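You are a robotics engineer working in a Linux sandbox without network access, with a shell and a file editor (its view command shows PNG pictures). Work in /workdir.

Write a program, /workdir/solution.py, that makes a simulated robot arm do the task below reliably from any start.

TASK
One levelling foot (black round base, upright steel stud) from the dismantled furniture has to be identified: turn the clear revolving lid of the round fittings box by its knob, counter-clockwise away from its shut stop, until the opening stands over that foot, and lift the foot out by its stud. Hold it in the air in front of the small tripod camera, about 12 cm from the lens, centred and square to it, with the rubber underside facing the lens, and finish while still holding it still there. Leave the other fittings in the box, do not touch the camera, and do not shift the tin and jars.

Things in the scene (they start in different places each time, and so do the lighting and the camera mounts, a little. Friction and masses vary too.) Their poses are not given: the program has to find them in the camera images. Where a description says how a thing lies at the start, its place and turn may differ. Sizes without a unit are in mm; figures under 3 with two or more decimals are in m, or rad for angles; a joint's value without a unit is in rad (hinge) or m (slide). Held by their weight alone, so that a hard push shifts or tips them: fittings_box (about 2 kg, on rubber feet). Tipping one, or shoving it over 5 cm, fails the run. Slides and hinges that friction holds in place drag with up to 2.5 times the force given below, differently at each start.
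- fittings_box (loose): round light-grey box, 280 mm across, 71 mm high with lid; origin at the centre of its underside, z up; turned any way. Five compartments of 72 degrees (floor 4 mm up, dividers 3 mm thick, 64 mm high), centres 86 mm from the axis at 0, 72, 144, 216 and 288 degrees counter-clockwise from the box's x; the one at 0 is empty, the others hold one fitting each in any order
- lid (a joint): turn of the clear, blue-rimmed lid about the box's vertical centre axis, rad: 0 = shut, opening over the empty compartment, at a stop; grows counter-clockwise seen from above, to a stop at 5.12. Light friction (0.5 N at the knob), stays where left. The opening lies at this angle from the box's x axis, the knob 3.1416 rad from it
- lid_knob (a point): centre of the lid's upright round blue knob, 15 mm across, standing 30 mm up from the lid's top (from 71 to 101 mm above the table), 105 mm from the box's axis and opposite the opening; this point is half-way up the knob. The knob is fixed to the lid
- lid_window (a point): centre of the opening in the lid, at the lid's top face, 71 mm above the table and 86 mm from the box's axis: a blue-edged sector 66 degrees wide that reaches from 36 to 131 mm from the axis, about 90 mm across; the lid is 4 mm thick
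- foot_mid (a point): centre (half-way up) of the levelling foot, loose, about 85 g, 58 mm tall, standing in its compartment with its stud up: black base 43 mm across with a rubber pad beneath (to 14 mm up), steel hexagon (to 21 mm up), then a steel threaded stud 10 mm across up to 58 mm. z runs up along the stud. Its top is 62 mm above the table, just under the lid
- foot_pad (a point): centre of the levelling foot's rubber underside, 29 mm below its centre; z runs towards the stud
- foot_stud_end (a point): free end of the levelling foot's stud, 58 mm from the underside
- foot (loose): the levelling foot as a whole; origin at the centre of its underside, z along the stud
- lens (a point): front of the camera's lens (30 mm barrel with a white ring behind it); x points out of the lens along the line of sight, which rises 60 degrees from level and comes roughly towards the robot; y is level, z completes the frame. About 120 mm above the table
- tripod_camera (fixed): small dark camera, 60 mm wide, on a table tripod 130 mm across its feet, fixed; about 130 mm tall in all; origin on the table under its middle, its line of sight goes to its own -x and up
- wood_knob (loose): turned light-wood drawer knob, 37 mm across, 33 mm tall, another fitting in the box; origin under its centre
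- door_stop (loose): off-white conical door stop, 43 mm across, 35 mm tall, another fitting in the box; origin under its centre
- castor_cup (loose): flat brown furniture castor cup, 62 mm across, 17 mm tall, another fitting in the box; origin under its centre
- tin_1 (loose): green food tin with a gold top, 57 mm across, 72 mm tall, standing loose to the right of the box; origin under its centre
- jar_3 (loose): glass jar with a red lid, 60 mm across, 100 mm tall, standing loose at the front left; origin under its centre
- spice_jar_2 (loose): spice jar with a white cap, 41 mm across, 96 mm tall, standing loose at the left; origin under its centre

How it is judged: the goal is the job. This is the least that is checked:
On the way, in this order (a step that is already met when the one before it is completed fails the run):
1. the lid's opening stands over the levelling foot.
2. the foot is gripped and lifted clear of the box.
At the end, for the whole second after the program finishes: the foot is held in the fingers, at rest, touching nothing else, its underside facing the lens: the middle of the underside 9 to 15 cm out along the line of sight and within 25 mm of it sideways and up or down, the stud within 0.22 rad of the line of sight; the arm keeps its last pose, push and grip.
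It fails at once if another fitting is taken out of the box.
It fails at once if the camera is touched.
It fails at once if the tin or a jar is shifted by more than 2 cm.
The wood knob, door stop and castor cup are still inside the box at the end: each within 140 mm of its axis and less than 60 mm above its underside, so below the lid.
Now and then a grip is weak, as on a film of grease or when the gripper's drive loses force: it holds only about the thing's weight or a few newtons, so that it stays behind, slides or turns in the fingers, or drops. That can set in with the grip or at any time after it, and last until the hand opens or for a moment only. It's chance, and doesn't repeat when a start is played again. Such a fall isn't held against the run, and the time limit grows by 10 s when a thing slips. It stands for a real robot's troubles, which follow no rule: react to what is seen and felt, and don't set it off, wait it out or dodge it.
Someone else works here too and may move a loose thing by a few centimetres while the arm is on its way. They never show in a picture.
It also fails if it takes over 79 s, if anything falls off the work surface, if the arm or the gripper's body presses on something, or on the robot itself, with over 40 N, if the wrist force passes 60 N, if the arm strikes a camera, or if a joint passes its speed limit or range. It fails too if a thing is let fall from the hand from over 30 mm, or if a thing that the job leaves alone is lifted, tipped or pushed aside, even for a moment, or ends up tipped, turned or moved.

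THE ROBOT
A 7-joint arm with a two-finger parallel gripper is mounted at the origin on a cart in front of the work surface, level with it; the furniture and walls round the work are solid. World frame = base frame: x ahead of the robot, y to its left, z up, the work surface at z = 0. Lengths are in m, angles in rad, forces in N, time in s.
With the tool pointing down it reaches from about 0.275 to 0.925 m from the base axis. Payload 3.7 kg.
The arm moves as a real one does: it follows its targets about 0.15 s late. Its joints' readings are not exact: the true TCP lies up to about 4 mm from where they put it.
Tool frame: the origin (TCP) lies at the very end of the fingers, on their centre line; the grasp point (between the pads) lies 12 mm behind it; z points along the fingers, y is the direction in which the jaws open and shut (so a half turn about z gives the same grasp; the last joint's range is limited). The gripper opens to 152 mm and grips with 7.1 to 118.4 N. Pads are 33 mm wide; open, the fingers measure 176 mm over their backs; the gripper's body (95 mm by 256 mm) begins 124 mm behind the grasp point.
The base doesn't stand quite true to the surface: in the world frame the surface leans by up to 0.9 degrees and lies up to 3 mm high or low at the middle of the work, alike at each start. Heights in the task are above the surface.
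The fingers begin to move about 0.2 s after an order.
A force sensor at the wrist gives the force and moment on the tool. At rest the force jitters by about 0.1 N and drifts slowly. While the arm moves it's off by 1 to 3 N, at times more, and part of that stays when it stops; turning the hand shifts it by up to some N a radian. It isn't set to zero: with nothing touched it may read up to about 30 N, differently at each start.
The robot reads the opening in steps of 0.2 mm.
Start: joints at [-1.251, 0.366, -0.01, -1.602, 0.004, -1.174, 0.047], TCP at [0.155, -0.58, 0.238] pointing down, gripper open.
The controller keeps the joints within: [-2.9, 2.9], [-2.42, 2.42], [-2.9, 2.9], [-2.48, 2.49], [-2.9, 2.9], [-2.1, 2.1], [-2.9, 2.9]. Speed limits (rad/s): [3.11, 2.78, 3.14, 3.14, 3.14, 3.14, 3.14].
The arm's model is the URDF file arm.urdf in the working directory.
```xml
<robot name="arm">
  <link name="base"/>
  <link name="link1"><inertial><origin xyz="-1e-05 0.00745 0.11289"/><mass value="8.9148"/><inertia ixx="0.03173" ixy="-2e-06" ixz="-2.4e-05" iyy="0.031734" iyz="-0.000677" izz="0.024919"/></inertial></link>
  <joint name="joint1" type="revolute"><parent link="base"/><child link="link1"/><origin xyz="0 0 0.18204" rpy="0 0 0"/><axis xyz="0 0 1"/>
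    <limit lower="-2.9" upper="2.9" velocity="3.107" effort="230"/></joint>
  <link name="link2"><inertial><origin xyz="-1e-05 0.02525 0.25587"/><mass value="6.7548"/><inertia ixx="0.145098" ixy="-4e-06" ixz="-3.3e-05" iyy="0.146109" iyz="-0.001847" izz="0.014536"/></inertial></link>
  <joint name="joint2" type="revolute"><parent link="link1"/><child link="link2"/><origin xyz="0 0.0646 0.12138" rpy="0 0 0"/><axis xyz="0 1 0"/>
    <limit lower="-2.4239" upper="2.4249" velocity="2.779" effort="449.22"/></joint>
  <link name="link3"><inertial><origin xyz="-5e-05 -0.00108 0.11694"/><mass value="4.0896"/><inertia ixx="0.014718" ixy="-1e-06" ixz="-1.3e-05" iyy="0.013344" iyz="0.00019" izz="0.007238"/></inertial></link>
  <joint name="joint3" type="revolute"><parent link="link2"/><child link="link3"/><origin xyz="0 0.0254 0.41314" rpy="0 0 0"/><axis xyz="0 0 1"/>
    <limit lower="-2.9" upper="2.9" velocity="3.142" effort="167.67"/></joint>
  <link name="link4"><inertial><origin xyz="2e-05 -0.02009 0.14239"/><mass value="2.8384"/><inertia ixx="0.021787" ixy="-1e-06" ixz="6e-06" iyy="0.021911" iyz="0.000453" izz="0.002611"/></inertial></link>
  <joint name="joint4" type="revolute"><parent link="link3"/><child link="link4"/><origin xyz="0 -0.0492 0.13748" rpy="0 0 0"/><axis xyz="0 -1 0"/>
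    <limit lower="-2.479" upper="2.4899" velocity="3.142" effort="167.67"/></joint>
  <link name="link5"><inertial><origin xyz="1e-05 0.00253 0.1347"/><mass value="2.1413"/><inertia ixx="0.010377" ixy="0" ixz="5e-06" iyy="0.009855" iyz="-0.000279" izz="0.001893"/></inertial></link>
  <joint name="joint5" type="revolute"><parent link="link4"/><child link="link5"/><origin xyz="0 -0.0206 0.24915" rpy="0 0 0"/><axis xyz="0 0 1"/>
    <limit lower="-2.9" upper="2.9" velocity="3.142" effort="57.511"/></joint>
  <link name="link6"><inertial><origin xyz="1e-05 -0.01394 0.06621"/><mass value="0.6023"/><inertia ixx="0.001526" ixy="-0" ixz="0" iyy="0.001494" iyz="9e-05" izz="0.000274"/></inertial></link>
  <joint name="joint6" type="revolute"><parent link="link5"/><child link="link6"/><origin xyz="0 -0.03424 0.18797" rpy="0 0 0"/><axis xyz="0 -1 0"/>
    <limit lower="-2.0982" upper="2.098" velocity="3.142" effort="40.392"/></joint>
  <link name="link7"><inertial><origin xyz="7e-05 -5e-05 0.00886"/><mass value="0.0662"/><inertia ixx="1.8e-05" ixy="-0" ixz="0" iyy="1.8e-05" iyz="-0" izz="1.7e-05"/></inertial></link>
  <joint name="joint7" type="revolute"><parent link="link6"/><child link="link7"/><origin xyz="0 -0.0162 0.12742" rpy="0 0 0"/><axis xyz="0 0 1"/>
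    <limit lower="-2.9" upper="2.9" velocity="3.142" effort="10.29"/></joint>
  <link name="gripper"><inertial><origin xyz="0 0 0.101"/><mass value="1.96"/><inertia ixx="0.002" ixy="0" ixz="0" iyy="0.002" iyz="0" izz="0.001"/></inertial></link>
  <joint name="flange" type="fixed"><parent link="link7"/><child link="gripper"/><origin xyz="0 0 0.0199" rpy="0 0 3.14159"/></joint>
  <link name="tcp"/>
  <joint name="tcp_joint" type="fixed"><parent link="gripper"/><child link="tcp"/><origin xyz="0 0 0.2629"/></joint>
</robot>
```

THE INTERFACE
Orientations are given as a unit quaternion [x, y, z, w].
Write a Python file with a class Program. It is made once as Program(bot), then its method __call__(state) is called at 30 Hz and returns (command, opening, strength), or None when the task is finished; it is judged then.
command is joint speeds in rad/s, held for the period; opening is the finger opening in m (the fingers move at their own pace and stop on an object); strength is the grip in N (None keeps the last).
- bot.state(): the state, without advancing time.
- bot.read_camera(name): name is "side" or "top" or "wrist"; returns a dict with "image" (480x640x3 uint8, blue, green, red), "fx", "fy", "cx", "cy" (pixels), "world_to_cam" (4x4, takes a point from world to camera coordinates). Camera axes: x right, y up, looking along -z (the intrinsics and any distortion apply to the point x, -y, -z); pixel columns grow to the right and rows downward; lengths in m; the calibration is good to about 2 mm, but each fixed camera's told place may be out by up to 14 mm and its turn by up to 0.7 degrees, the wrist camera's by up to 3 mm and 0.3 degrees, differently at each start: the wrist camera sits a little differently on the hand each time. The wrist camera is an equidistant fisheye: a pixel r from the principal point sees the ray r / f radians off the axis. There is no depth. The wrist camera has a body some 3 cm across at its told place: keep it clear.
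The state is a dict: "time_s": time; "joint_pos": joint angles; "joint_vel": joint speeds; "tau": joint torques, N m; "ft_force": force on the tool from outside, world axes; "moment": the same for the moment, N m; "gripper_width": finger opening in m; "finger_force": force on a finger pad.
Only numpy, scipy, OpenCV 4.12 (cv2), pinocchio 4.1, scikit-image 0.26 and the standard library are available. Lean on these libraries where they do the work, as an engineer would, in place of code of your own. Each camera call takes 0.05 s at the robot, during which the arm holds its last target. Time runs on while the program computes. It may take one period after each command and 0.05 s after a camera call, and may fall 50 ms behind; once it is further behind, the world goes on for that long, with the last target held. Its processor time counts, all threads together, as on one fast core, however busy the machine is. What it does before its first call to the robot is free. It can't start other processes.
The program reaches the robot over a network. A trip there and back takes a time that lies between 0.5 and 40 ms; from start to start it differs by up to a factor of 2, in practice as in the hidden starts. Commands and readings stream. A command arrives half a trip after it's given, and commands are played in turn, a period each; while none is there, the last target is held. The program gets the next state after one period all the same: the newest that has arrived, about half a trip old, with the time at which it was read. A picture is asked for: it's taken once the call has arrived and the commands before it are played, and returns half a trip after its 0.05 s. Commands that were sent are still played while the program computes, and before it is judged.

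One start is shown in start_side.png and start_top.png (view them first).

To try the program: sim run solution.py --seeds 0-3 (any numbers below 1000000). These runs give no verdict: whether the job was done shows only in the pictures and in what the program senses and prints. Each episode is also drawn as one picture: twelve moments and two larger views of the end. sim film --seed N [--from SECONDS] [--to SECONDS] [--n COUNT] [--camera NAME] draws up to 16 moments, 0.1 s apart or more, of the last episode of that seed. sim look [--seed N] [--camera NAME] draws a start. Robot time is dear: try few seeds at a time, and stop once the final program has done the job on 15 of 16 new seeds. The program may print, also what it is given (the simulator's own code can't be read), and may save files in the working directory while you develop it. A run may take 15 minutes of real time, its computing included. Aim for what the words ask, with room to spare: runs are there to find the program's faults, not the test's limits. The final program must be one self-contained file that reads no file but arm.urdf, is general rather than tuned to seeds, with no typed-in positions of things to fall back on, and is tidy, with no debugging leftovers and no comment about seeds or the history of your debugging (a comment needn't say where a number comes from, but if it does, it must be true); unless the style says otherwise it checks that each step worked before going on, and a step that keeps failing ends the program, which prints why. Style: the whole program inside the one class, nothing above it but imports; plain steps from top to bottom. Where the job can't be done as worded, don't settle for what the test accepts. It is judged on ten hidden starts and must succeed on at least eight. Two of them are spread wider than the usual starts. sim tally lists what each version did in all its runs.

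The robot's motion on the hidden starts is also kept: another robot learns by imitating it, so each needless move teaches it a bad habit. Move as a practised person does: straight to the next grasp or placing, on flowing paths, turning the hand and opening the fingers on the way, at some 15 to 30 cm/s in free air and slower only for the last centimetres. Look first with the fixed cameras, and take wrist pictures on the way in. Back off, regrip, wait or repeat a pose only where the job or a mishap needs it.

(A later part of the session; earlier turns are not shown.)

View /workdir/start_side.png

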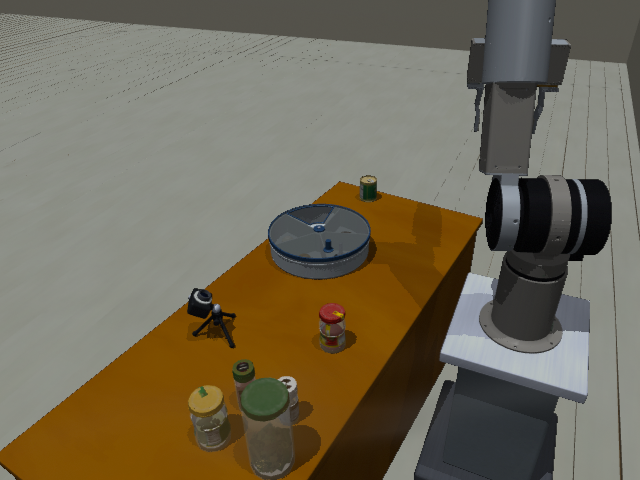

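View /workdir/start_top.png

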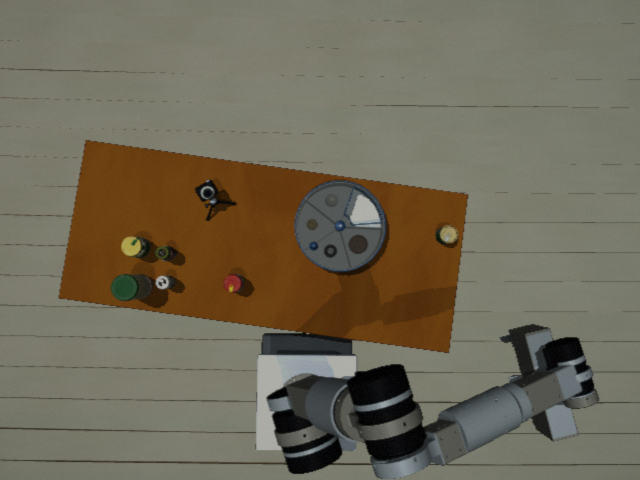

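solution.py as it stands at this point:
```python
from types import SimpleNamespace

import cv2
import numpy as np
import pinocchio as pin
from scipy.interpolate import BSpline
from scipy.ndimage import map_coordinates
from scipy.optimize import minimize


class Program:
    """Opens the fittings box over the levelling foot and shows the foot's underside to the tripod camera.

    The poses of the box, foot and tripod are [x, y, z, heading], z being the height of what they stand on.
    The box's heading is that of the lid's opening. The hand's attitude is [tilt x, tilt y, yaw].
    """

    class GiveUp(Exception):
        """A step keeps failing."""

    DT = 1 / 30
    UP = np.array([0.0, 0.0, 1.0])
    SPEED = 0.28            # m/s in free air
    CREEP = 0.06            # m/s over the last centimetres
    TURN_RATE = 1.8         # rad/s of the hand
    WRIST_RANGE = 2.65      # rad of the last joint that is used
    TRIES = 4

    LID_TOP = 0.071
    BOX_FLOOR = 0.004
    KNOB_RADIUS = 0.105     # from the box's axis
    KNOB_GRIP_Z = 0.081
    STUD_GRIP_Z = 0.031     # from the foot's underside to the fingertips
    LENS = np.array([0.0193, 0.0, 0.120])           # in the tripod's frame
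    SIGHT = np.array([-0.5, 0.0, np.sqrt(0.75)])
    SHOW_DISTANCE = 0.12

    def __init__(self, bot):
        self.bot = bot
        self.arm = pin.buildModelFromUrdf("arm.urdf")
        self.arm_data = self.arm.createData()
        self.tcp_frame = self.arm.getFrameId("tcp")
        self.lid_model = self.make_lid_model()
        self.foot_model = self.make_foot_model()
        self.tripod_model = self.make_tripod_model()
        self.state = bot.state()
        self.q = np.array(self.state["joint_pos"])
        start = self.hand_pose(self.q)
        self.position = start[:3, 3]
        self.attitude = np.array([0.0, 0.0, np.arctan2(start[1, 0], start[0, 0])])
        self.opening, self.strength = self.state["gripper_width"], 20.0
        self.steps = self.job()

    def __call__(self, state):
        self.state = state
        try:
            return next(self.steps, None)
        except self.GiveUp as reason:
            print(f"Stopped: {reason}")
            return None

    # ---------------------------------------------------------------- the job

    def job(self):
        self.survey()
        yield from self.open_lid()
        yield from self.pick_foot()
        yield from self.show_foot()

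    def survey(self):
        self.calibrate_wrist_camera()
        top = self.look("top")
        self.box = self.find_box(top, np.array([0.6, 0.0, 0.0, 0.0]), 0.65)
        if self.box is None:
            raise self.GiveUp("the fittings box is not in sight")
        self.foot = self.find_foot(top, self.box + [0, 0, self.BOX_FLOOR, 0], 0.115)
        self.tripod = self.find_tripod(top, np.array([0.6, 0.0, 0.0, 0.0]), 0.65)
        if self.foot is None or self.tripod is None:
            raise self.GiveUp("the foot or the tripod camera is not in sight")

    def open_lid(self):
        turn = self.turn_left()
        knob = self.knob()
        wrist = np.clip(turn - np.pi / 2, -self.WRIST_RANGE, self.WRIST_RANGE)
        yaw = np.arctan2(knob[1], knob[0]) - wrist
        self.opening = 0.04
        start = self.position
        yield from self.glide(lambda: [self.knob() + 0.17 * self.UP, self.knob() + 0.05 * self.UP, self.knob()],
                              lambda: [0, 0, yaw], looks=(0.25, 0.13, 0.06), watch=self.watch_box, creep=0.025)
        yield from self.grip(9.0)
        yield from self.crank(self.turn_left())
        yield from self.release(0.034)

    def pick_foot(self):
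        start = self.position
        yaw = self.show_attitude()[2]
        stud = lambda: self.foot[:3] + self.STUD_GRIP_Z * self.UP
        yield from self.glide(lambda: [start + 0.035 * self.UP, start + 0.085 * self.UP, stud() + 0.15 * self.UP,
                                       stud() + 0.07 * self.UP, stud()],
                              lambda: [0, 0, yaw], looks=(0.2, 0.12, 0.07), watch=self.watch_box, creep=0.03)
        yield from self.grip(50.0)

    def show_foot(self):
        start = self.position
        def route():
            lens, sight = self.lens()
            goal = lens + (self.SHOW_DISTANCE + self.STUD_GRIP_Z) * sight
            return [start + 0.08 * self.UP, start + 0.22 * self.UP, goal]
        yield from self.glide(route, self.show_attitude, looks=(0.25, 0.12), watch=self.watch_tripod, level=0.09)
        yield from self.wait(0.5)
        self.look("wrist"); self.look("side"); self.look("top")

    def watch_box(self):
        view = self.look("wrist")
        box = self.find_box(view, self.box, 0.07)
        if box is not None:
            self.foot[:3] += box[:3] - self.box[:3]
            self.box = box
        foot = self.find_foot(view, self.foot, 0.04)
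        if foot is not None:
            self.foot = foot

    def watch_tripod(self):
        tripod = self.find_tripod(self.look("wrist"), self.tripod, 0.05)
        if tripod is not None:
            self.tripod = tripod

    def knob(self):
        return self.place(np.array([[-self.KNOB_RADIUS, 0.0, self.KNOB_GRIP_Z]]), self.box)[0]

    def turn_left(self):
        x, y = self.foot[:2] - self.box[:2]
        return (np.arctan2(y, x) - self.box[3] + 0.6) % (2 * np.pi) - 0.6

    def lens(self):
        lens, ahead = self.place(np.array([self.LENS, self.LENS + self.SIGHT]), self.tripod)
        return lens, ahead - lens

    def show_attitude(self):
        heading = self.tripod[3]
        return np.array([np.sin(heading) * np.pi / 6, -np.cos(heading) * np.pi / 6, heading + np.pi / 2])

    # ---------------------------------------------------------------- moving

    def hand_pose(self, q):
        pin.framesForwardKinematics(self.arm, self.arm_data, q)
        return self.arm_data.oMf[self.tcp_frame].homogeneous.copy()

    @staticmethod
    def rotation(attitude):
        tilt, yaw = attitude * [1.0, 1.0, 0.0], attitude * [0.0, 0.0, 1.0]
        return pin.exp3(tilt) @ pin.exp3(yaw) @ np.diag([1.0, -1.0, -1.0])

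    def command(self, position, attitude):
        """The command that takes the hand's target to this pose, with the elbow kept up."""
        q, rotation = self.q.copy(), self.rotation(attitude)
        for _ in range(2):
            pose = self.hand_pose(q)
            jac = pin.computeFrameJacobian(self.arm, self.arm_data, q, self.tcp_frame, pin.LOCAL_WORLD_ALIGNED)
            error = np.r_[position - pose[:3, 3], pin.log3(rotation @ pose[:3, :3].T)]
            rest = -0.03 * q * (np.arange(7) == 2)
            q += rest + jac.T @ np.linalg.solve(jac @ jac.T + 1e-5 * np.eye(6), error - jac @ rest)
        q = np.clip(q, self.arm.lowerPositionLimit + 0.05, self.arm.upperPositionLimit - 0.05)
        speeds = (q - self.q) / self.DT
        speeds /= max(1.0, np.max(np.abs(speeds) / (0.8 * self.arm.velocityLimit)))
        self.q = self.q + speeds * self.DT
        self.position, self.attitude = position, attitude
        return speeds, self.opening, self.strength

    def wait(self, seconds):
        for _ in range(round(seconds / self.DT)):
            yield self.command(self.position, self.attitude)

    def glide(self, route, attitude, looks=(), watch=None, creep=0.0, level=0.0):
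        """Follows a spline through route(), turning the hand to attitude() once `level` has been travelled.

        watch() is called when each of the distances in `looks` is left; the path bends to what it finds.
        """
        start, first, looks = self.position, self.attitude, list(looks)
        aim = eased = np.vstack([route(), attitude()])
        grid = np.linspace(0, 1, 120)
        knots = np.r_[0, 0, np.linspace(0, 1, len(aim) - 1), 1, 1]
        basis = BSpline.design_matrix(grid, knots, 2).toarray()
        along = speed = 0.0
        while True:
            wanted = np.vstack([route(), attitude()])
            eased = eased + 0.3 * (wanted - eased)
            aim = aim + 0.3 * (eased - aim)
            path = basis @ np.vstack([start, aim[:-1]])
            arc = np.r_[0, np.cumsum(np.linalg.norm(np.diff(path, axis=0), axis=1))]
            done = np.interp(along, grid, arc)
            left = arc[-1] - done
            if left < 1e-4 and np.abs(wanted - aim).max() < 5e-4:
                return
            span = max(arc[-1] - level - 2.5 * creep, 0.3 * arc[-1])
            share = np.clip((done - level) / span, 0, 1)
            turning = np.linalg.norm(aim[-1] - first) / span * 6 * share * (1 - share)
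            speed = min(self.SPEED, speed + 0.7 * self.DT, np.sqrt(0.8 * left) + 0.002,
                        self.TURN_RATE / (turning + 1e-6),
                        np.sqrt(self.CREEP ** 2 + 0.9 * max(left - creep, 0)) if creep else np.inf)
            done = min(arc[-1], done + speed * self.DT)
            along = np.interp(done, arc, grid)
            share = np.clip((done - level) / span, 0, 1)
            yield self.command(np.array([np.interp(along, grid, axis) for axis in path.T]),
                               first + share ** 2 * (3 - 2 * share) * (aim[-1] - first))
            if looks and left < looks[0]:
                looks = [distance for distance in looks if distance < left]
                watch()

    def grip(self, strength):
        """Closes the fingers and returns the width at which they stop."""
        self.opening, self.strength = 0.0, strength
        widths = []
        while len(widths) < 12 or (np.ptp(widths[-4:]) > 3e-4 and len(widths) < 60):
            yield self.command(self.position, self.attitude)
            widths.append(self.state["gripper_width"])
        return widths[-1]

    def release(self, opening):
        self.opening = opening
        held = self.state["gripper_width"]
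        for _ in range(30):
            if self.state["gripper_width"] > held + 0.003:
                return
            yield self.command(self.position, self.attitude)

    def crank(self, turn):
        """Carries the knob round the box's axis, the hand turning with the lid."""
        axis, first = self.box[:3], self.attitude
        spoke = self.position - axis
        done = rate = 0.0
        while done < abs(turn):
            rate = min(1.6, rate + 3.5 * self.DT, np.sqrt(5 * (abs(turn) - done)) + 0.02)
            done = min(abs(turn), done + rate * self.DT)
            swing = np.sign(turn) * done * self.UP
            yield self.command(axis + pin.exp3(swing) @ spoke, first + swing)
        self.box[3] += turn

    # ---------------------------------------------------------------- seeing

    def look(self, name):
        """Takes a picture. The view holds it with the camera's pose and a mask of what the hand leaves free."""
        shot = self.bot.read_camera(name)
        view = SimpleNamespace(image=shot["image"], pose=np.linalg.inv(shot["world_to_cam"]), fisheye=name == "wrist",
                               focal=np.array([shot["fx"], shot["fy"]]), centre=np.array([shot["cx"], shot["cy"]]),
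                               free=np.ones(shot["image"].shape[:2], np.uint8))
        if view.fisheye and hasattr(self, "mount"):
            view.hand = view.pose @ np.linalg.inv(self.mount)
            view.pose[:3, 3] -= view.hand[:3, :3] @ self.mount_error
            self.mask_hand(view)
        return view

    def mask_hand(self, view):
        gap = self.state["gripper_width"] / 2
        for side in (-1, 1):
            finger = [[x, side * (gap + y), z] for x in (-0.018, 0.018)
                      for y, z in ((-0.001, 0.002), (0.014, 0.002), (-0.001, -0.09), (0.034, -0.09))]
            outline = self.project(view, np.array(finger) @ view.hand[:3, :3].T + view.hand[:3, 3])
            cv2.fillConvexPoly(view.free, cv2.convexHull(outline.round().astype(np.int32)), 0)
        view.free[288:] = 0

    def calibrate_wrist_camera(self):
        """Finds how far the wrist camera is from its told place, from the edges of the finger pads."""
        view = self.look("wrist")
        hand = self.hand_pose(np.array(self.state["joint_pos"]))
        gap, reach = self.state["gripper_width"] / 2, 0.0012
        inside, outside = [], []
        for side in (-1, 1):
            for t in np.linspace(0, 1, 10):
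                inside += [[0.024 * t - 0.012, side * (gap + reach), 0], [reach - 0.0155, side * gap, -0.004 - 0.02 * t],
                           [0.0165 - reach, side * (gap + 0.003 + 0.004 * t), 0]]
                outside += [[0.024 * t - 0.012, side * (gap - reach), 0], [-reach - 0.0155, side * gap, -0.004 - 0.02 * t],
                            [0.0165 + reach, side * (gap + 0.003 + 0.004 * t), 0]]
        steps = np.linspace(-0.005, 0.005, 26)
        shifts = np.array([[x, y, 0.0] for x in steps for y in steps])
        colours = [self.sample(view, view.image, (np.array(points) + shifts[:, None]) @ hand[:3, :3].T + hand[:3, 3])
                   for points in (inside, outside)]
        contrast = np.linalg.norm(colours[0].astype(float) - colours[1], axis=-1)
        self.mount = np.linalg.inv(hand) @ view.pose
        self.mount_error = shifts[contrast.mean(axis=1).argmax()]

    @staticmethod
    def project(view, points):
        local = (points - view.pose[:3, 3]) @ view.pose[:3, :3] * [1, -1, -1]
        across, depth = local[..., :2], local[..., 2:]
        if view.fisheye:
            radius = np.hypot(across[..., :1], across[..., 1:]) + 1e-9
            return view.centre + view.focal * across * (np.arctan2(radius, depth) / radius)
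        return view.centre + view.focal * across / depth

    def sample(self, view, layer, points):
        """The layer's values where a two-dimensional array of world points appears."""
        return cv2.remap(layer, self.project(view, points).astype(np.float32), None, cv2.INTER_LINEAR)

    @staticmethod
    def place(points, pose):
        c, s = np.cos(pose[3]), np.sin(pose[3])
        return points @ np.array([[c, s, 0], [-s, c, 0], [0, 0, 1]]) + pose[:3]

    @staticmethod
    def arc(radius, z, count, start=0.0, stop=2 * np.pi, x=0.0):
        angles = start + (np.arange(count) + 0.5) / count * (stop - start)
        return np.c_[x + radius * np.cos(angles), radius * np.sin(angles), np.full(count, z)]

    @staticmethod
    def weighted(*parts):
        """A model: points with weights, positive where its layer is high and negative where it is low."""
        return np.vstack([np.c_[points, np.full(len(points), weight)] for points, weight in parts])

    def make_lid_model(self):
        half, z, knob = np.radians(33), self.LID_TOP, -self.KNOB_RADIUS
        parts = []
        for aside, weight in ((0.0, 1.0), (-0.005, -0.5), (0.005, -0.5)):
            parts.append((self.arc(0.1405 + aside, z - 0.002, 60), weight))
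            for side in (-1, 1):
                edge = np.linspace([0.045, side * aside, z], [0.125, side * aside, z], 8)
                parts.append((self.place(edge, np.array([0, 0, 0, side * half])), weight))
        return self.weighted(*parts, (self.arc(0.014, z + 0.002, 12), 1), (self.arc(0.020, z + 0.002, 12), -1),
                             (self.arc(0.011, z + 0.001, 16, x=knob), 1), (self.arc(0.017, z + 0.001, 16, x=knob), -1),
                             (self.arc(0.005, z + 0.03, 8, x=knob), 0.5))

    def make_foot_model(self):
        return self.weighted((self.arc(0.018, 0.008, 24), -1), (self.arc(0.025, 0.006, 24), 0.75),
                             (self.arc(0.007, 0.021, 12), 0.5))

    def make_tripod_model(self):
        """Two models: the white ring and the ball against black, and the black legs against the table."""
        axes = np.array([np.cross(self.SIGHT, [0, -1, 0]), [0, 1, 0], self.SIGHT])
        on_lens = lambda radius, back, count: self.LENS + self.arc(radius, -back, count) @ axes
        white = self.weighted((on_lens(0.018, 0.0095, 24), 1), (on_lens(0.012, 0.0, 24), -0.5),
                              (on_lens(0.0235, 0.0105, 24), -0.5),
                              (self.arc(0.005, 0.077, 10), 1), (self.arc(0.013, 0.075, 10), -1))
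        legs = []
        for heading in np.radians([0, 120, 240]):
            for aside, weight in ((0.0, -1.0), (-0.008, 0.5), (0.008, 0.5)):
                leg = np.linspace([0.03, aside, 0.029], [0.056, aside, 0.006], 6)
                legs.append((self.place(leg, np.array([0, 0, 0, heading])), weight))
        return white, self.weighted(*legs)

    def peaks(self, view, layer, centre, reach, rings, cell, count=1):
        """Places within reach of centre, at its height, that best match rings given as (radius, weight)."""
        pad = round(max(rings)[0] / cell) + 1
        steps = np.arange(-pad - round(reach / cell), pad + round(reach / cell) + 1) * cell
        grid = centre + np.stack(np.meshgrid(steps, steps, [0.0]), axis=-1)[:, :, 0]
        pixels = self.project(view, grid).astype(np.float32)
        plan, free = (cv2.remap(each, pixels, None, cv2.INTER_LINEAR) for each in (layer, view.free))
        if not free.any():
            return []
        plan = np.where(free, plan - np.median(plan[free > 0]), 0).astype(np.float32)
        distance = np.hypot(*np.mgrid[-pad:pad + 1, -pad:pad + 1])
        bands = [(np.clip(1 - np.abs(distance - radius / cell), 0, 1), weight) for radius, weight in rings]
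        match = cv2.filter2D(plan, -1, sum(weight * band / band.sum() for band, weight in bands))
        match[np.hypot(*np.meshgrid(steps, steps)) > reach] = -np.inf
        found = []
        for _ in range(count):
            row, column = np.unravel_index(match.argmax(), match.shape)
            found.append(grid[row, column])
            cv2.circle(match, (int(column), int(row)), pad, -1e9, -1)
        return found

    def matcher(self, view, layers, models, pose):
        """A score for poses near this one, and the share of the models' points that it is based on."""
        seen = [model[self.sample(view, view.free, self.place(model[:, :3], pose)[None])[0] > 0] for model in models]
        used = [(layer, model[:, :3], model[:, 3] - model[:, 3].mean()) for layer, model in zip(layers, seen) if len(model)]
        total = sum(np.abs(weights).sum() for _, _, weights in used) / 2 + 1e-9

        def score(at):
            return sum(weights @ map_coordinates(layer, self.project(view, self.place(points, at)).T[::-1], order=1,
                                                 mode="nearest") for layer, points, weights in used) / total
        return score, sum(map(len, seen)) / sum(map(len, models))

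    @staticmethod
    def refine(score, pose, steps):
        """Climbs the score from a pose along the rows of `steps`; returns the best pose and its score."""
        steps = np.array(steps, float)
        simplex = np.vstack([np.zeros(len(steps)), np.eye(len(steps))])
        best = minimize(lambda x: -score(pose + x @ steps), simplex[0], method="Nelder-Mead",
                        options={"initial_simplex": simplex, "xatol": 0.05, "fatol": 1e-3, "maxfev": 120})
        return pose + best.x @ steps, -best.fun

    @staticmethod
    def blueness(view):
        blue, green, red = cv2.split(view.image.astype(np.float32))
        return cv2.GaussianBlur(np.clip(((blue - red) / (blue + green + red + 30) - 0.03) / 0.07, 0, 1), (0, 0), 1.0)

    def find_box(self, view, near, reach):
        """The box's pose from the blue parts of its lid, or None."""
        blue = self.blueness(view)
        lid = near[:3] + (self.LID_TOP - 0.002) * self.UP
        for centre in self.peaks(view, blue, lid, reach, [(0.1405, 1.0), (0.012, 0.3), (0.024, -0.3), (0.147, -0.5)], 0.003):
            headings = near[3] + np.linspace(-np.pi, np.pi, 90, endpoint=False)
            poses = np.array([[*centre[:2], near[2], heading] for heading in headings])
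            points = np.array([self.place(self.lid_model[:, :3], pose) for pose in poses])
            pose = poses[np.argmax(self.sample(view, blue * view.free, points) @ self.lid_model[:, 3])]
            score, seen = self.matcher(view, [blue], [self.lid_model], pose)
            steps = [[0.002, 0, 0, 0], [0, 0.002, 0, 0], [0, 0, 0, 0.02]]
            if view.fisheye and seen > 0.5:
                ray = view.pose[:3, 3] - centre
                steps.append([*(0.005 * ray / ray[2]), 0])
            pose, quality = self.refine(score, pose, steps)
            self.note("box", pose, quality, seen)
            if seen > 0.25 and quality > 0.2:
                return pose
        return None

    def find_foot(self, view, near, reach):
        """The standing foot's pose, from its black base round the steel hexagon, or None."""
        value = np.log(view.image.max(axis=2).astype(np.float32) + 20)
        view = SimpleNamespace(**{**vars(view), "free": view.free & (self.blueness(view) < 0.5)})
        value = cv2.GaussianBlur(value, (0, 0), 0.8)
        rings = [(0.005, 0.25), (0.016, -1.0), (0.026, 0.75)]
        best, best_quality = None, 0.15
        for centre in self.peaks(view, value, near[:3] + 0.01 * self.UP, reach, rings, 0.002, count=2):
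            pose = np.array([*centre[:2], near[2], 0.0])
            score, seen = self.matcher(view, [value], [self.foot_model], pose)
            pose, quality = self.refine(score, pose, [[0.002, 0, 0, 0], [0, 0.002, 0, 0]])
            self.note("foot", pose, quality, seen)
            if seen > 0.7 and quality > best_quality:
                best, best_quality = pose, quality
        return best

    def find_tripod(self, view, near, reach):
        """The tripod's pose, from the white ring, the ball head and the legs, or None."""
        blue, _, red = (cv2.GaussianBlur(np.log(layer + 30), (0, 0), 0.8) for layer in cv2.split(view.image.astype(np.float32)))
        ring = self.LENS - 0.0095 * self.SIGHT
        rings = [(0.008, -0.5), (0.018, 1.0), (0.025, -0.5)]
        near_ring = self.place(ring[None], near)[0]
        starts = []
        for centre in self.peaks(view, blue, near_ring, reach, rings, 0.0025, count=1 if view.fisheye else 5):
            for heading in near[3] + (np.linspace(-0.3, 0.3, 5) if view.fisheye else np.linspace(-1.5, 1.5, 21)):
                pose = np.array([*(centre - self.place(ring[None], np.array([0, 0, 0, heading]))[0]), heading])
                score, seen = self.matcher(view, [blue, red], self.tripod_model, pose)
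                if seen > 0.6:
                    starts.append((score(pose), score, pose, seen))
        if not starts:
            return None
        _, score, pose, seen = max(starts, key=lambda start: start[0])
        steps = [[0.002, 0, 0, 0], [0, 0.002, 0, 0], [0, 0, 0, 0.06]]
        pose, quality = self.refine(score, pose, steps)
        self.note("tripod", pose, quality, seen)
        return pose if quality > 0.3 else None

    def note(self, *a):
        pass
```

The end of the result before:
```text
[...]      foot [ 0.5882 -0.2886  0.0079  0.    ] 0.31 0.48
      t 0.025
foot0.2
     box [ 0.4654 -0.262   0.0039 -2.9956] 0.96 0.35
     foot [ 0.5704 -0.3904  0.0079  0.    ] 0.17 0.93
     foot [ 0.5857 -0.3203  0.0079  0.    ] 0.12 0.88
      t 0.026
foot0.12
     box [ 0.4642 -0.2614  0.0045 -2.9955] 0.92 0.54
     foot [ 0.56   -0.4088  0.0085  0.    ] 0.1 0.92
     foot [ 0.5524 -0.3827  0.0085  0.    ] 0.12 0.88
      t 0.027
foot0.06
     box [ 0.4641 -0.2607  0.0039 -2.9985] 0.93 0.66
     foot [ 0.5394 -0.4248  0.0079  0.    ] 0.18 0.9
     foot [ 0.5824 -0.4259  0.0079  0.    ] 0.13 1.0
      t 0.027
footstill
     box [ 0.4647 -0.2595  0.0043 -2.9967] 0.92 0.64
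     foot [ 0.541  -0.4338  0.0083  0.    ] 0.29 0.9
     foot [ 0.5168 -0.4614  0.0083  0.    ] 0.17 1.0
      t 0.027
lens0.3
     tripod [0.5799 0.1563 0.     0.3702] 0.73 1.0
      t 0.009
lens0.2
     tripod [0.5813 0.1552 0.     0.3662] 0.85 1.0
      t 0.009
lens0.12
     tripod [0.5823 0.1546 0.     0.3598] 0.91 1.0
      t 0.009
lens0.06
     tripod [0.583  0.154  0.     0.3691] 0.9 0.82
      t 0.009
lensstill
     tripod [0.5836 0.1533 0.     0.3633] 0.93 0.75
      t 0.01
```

```bash
cd /workdir; python3 - <<'E'
s=open('solution.py').read()
s=s.replace("0.1405","0.1413").replace("(0.147, -0.5)","(0.148, -0.5)")
s=s.replace("np.linspace(-np.pi, np.pi, 90, endpoint=False)","np.arange(-swing, swing, 0.06)").replace("def find_box(self, view, near, reach)","def find_box(self, view, near, reach, swing=np.pi)")
s=s.replace("self.find_box(view, self.box, 0.07)","self.find_box(view, self.box, 0.07, 0.7)").replace("seen > 0.25 and quality > 0.2","seen > 0.2 and quality > (0.55 if view.fisheye else 0.15)")
s=s.replace("None, 0.15\n","None, 0.28\n").replace("if seen > 0.7 and quality > best_quality","if seen > 0.7 and quality > best_quality and 0.04 < np.linalg.norm((pose - self.box)[:2]) < 0.12")
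open('solution.py','w').write(s)
E
cat > dbg.py <<'E'
import sys,pickle,time,os,numpy as np
sys.path.insert(0,'/workdir')
import solution
class Rec:
    def __init__(s,bot,p): s.b=bot;s.p=p
    def state(s): return s.b.state()
    def read_camera(s,n):
        c=s.b.read_camera(n);s.p.pics.append(dict(c,name=n,state=s.p.state));return c
class Program(solution.Program):
    def __init__(s,bot):
        s.pics=[];s.log=[];s.id=f'{time.time()%100000:.2f}';print('id',s.id);super().__init__(Rec(bot,s))
    def note(s,n,*a): print(f"{s.state['time_s']:.2f} #{len(s.pics)-1}",n,*[np.round(x,4) for x in a])
    def __call__(s,st):
        r=super().__call__(st);s.log.append((st,s.q.copy(),s.opening))
        if r is None: pickle.dump((s.pics,s.log),open(f'/workdir/w/r_{s.id}.pk','wb'))
        return r
E
sim run dbg.py --seeds 0,1,5,2
```

```text
seed 0: stopped at 9.18 s: the force at the wrist passed 60 N (9.18 s, 0.1 s of it while the program computed)
  peaks (forces smoothed over 0.04 s; joint_speed as a share of its limit): {'wrist_N': 76.59, 'joint_speed': 0.63}
  printed:
    id 16978.78
    0.00 #1 box [ 0.5147 -0.194   0.     -2.6978] 0.3193 1.0
    0.00 #1 foot [ 0.5578 -0.119   0.004   0.    ] 0.4293 1.0
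    0.00 #1 foot [ 0.4283 -0.1796  0.004   0.    ] 0.1059 0.9333
    0.00 #1 tripod [0.5939 0.2989 0.     0.6116] 0.5536 1.0
    2.20 #2 box [ 0.5084 -0.1959  0.     -2.6802] 0.8099 0.4897
    2.20 #2 foot [ 0.5335 -0.1549  0.004   0.    ] 0.0 0.0167
    2.20 #2 foot [ 0.5295 -0.0949  0.004   0.    ] 0.0 0.0
    2.68 #3 box [ 0.5099 -0.1975  0.0028 -2.678 ] 0.8981 0.8493
    2.68 #3 foot [ 0.5516 -0.1224  0.0068  0.    ] 0.6144 0.6667
    2.68 #3 foot [ 0.5524 -0.1508  0.0068  0.    ] 0.0627 0.9667
    3.00 #4 box [ 0.5103 -0.198   0.0028 -2.6778] 0.9255 0.8664
    3.00 #4 foot [ 0.5515 -0.1232  0.0068  0.    ] 0.6239 1.0
    3.00 #4 foot [ 0.5224 -0.1244  0.0068  0.    ] 0.1 1.0
    8.15 #5 box [ 0.5338 -0.2204  0.0037  0.743 ] 0.9282 0.5685
    8.15 #5 foot [ 0.5508 -0.1363  0.0077  0.    ] 0.7222 0.9667
    8.15 #5 foot [ 0.545  -0.1646  0.0077  0.    ] 0.2313 0.9167
    8.50 #6 box [ 0.5351 -0.2211  0.0037  0.7434] 0.9079 0.363
    8.50 #6 foot [ 0.5522 -0.137   0.0077  0.    ] 0.7104 0.8833
    8.50 #6 foot [ 0.5564 -0.1084  0.0077  0.    ] 0.1284 0.9
    8.76 #7 box [ 0.5354 -0.2211  0.0037  0.7397] 0.944 0.3185
    8.76 #7 foot [ 0.5528 -0.137   0.0077  0.    ] 0.6625 0.9167
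    8.76 #7 foot [ 0.5729 -0.1173  0.0077  0.    ] 0.1733 0.75
seed 1: ran (13.35 s, 0.09 s of it while the program computed)
  peaks (forces smoothed over 0.04 s; joint_speed as a share of its limit): {'wrist_N': 18.8, 'joint_speed': 0.37}
  printed:
    id 16978.70
    0.00 #1 box [0.5363 0.0433 0.     2.718 ] 0.2868 1.0
    0.00 #1 foot [ 0.4771 -0.0162  0.004   0.    ] 0.4592 1.0
    0.00 #1 foot [0.5123 0.0593 0.004  0.    ] 0.1486 0.9167
    0.00 #1 tripod [0.6374 0.3492 0.     0.3926] 0.5051 1.0
    2.62 #2 box [5.4370e-01 2.0100e-02 8.0000e-04 2.7358e+00] 0.7987 0.7774
    2.62 #2 foot [ 0.4849 -0.0415  0.0048  0.    ] 0.7007 0.3833
    2.62 #2 foot [ 0.5175 -0.0373  0.0048  0.    ] 0.1555 0.9333
    3.11 #3 box [5.4510e-01 1.8500e-02 8.0000e-04 2.7328e+00] 0.8343 0.4315
    3.11 #3 foot [ 0.5205 -0.0362  0.0048  0.    ] 0.1599 0.2333
    3.11 #3 foot [ 0.4738 -0.041   0.0048  0.    ] 0.0 0.0
    3.46 #4 box [5.4540e-01 1.8300e-02 8.0000e-04 2.7326e+00] 0.8621 0.3664
    7.02 #5 box [5.4710e-01 1.9500e-02 1.6000e-03 3.9364e+00] 0.6112 0.6301
    7.02 #5 foot [ 0.4888 -0.0404  0.0056  0.    ] 1.8032 0.1333
    7.02 #5 foot [ 0.491  -0.0067  0.0056  0.    ] 0.1273 0.4667
    7.37 #6 box [5.4590e-01 2.0200e-02 2.6000e-03 3.9364e+00] 0.6594 0.7158
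    7.37 #6 foot [ 0.4872 -0.0401  0.0066  0.    ] 1.0797 0.8667
    7.37 #6 foot [ 0.4697 -0.0199  0.0066  0.    ] 0.1991 1.0
    7.62 #7 box [5.4580e-01 2.0600e-02 2.6000e-03 3.9381e+00] 0.6228 0.6918
    7.62 #7 foot [ 0.4868 -0.0398  0.0066  0.    ] 1.0281 0.9667
    7.62 #7 foot [ 0.4856 -0.0104  0.0066  0.    ] 0.2001 1.0
    10.20 #8 tripod [0.644  0.3255 0.     0.4079] 0.7143 1.0
    10.68 #9 tripod [0.6464 0.3248 0.     0.407 ] 0.6839 1.0
seed 5: ran (15.29 s, 0.1 s of it while the program computed)
  peaks (forces smoothed over 0.04 s; joint_speed as a share of its limit): {'wrist_N': 18.92, 'joint_speed': 0.63}
  printed:
    id 16978.81
    0.00 #1 box [ 0.5116  0.0059  0.     -1.0858] 0.2937 1.0
    0.00 #1 foot [ 0.444  -0.0462  0.004   0.    ] 0.5263 1.0
    0.00 #1 foot [0.5948 0.0131 0.004  0.    ] 0.1843 1.0
    0.00 #1 tripod [0.6227 0.2104 0.     0.2169] 0.5736 1.0
    2.63 #2 box [ 0.511   0.0058  0.     -1.0661] 0.8487 0.2329
    2.63 #2 foot [ 0.444  -0.0482  0.004   0.    ] 0.819 0.6833
    2.63 #2 foot [ 0.4466 -0.0767  0.004   0.    ] 0.1333 0.9167
    3.12 #3 box [ 5.1270e-01  5.0000e-03  8.0000e-04 -1.0686e+00] 0.8563 0.6986
    3.12 #3 foot [ 0.4452 -0.0477  0.0048  0.    ] 0.8111 1.0
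    3.12 #3 foot [ 0.4657 -0.0279  0.0048  0.    ] 0.1051 1.0
    3.43 #4 box [ 0.5133  0.0048  0.0014 -1.0704] 0.8827 0.7877
    3.43 #4 foot [ 0.4464 -0.047   0.0054  0.    ] 0.7365 1.0
    3.43 #4 foot [ 0.4433 -0.0156  0.0054  0.    ] 0.1398 1.0
    9.29 #5 box [ 5.1240e-01  3.6000e-03 -1.0000e-04  3.7973e+00] 0.9164 0.6541
    9.29 #5 foot [ 0.4466 -0.0486  0.0039  0.    ] 1.5282 1.0
    9.29 #5 foot [ 0.4396 -0.0195  0.0039  0.    ] 0.2248 0.95
    9.64 #6 box [5.1180e-01 4.4000e-03 2.0000e-04 3.7978e+00] 0.8753 0.7158
    9.64 #6 foot [ 0.4452 -0.0483  0.0042  0.    ] 1.715 0.8
    9.64 #6 foot [ 0.4412 -0.018   0.0042  0.    ] 0.2811 0.9333
    9.89 #7 box [5.1180e-01 4.5000e-03 4.0000e-04 3.7985e+00] 0.8891 0.6986
    9.89 #7 foot [ 0.4448 -0.0485  0.0044  0.    ] 1.7135 0.9167
    9.89 #7 foot [ 0.4429 -0.018   0.0044  0.    ] 0.307 0.9167
    12.11 #8 tripod [0.6188 0.2111 0.     0.2311] 0.95 1.0
    12.62 #9 tripod [0.6211 0.2095 0.     0.2325] 0.9284 1.0
seed 2: ran (13.63 s, 0.1 s of it while the program computed)
  peaks (forces smoothed over 0.04 s; joint_speed as a share of its limit): {'wrist_N': 20.75, 'joint_speed': 0.58}
  printed:
    id 16978.74
    0.00 #1 box [ 0.4784 -0.2548  0.     -3.0089] 0.3023 1.0
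    0.00 #1 foot [ 0.5518 -0.3078  0.004   0.    ] 0.4508 1.0
    0.00 #1 foot [ 0.4415 -0.3454  0.004   0.    ] 0.1313 1.0
    0.00 #1 tripod [0.5979 0.1634 0.     0.3506] 0.5001 1.0
    1.93 #2 box [ 0.4637 -0.259   0.     -2.9981] 0.8192 0.4384
    1.93 #2 foot [ 0.5365 -0.3115  0.004   0.    ] 0.6341 1.0
    1.93 #2 foot [ 0.5207 -0.2865  0.004   0.    ] 0.1506 0.6667
    2.38 #3 box [ 4.6440e-01 -2.6040e-01  2.5000e-03 -3.0001e+00] 0.8812 0.5377
    2.38 #3 foot [ 0.5375 -0.3129  0.0065  0.    ] 0.6777 1.0
    2.38 #3 foot [ 0.5338 -0.3413  0.0065  0.    ] 0.0925 1.0
    2.74 #4 box [ 4.6420e-01 -2.6150e-01  2.3000e-03 -2.9989e+00] 0.9231 0.6062
    2.74 #4 foot [ 0.5376 -0.3137  0.0063  0.    ] 0.6962 1.0
    2.74 #4 foot [ 0.5543 -0.2898  0.0063  0.    ] 0.0872 1.0
    7.06 #5 box [ 0.4615 -0.263   0.0019 -0.6399] 0.9257 0.6404
    7.06 #5 foot [ 0.5375 -0.2976  0.0059  0.    ] 0.2082 0.1667
    7.06 #5 foot [ 0.5048 -0.3169  0.0059  0.    ] 0.2762 0.1333
    7.38 #6 box [ 0.4608 -0.2637  0.0012 -0.6389] 0.8979 0.75
    7.38 #6 foot [ 0.5364 -0.3121  0.0052  0.    ] 1.595 0.9167
    7.38 #6 foot [ 0.5518 -0.2871  0.0052  0.    ] 0.2611 0.9
    7.62 #7 box [ 0.4601 -0.2634  0.0008 -0.6433] 0.9119 0.7945
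    7.62 #7 foot [ 0.5357 -0.3116  0.0048  0.    ] 1.6854 0.9667
    7.62 #7 foot [ 0.5527 -0.2873  0.0048  0.    ] 0.3529 0.9
    10.47 #8 tripod [0.5808 0.157  0.     0.3764] 0.9267 0.8767
    10.99 #9 tripod [0.583  0.156  0.     0.3553] 0.918 1.0
seed 0 drawn, picture: /workdir/pics/film_20_0.png
seed 1 drawn, picture: /workdir/pics/film_20_1.png
seed 2 drawn, picture: /workdir/pics/film_20_2.png
seed 5 drawn, picture: /workdir/pics/film_20_5.png
4 run
```

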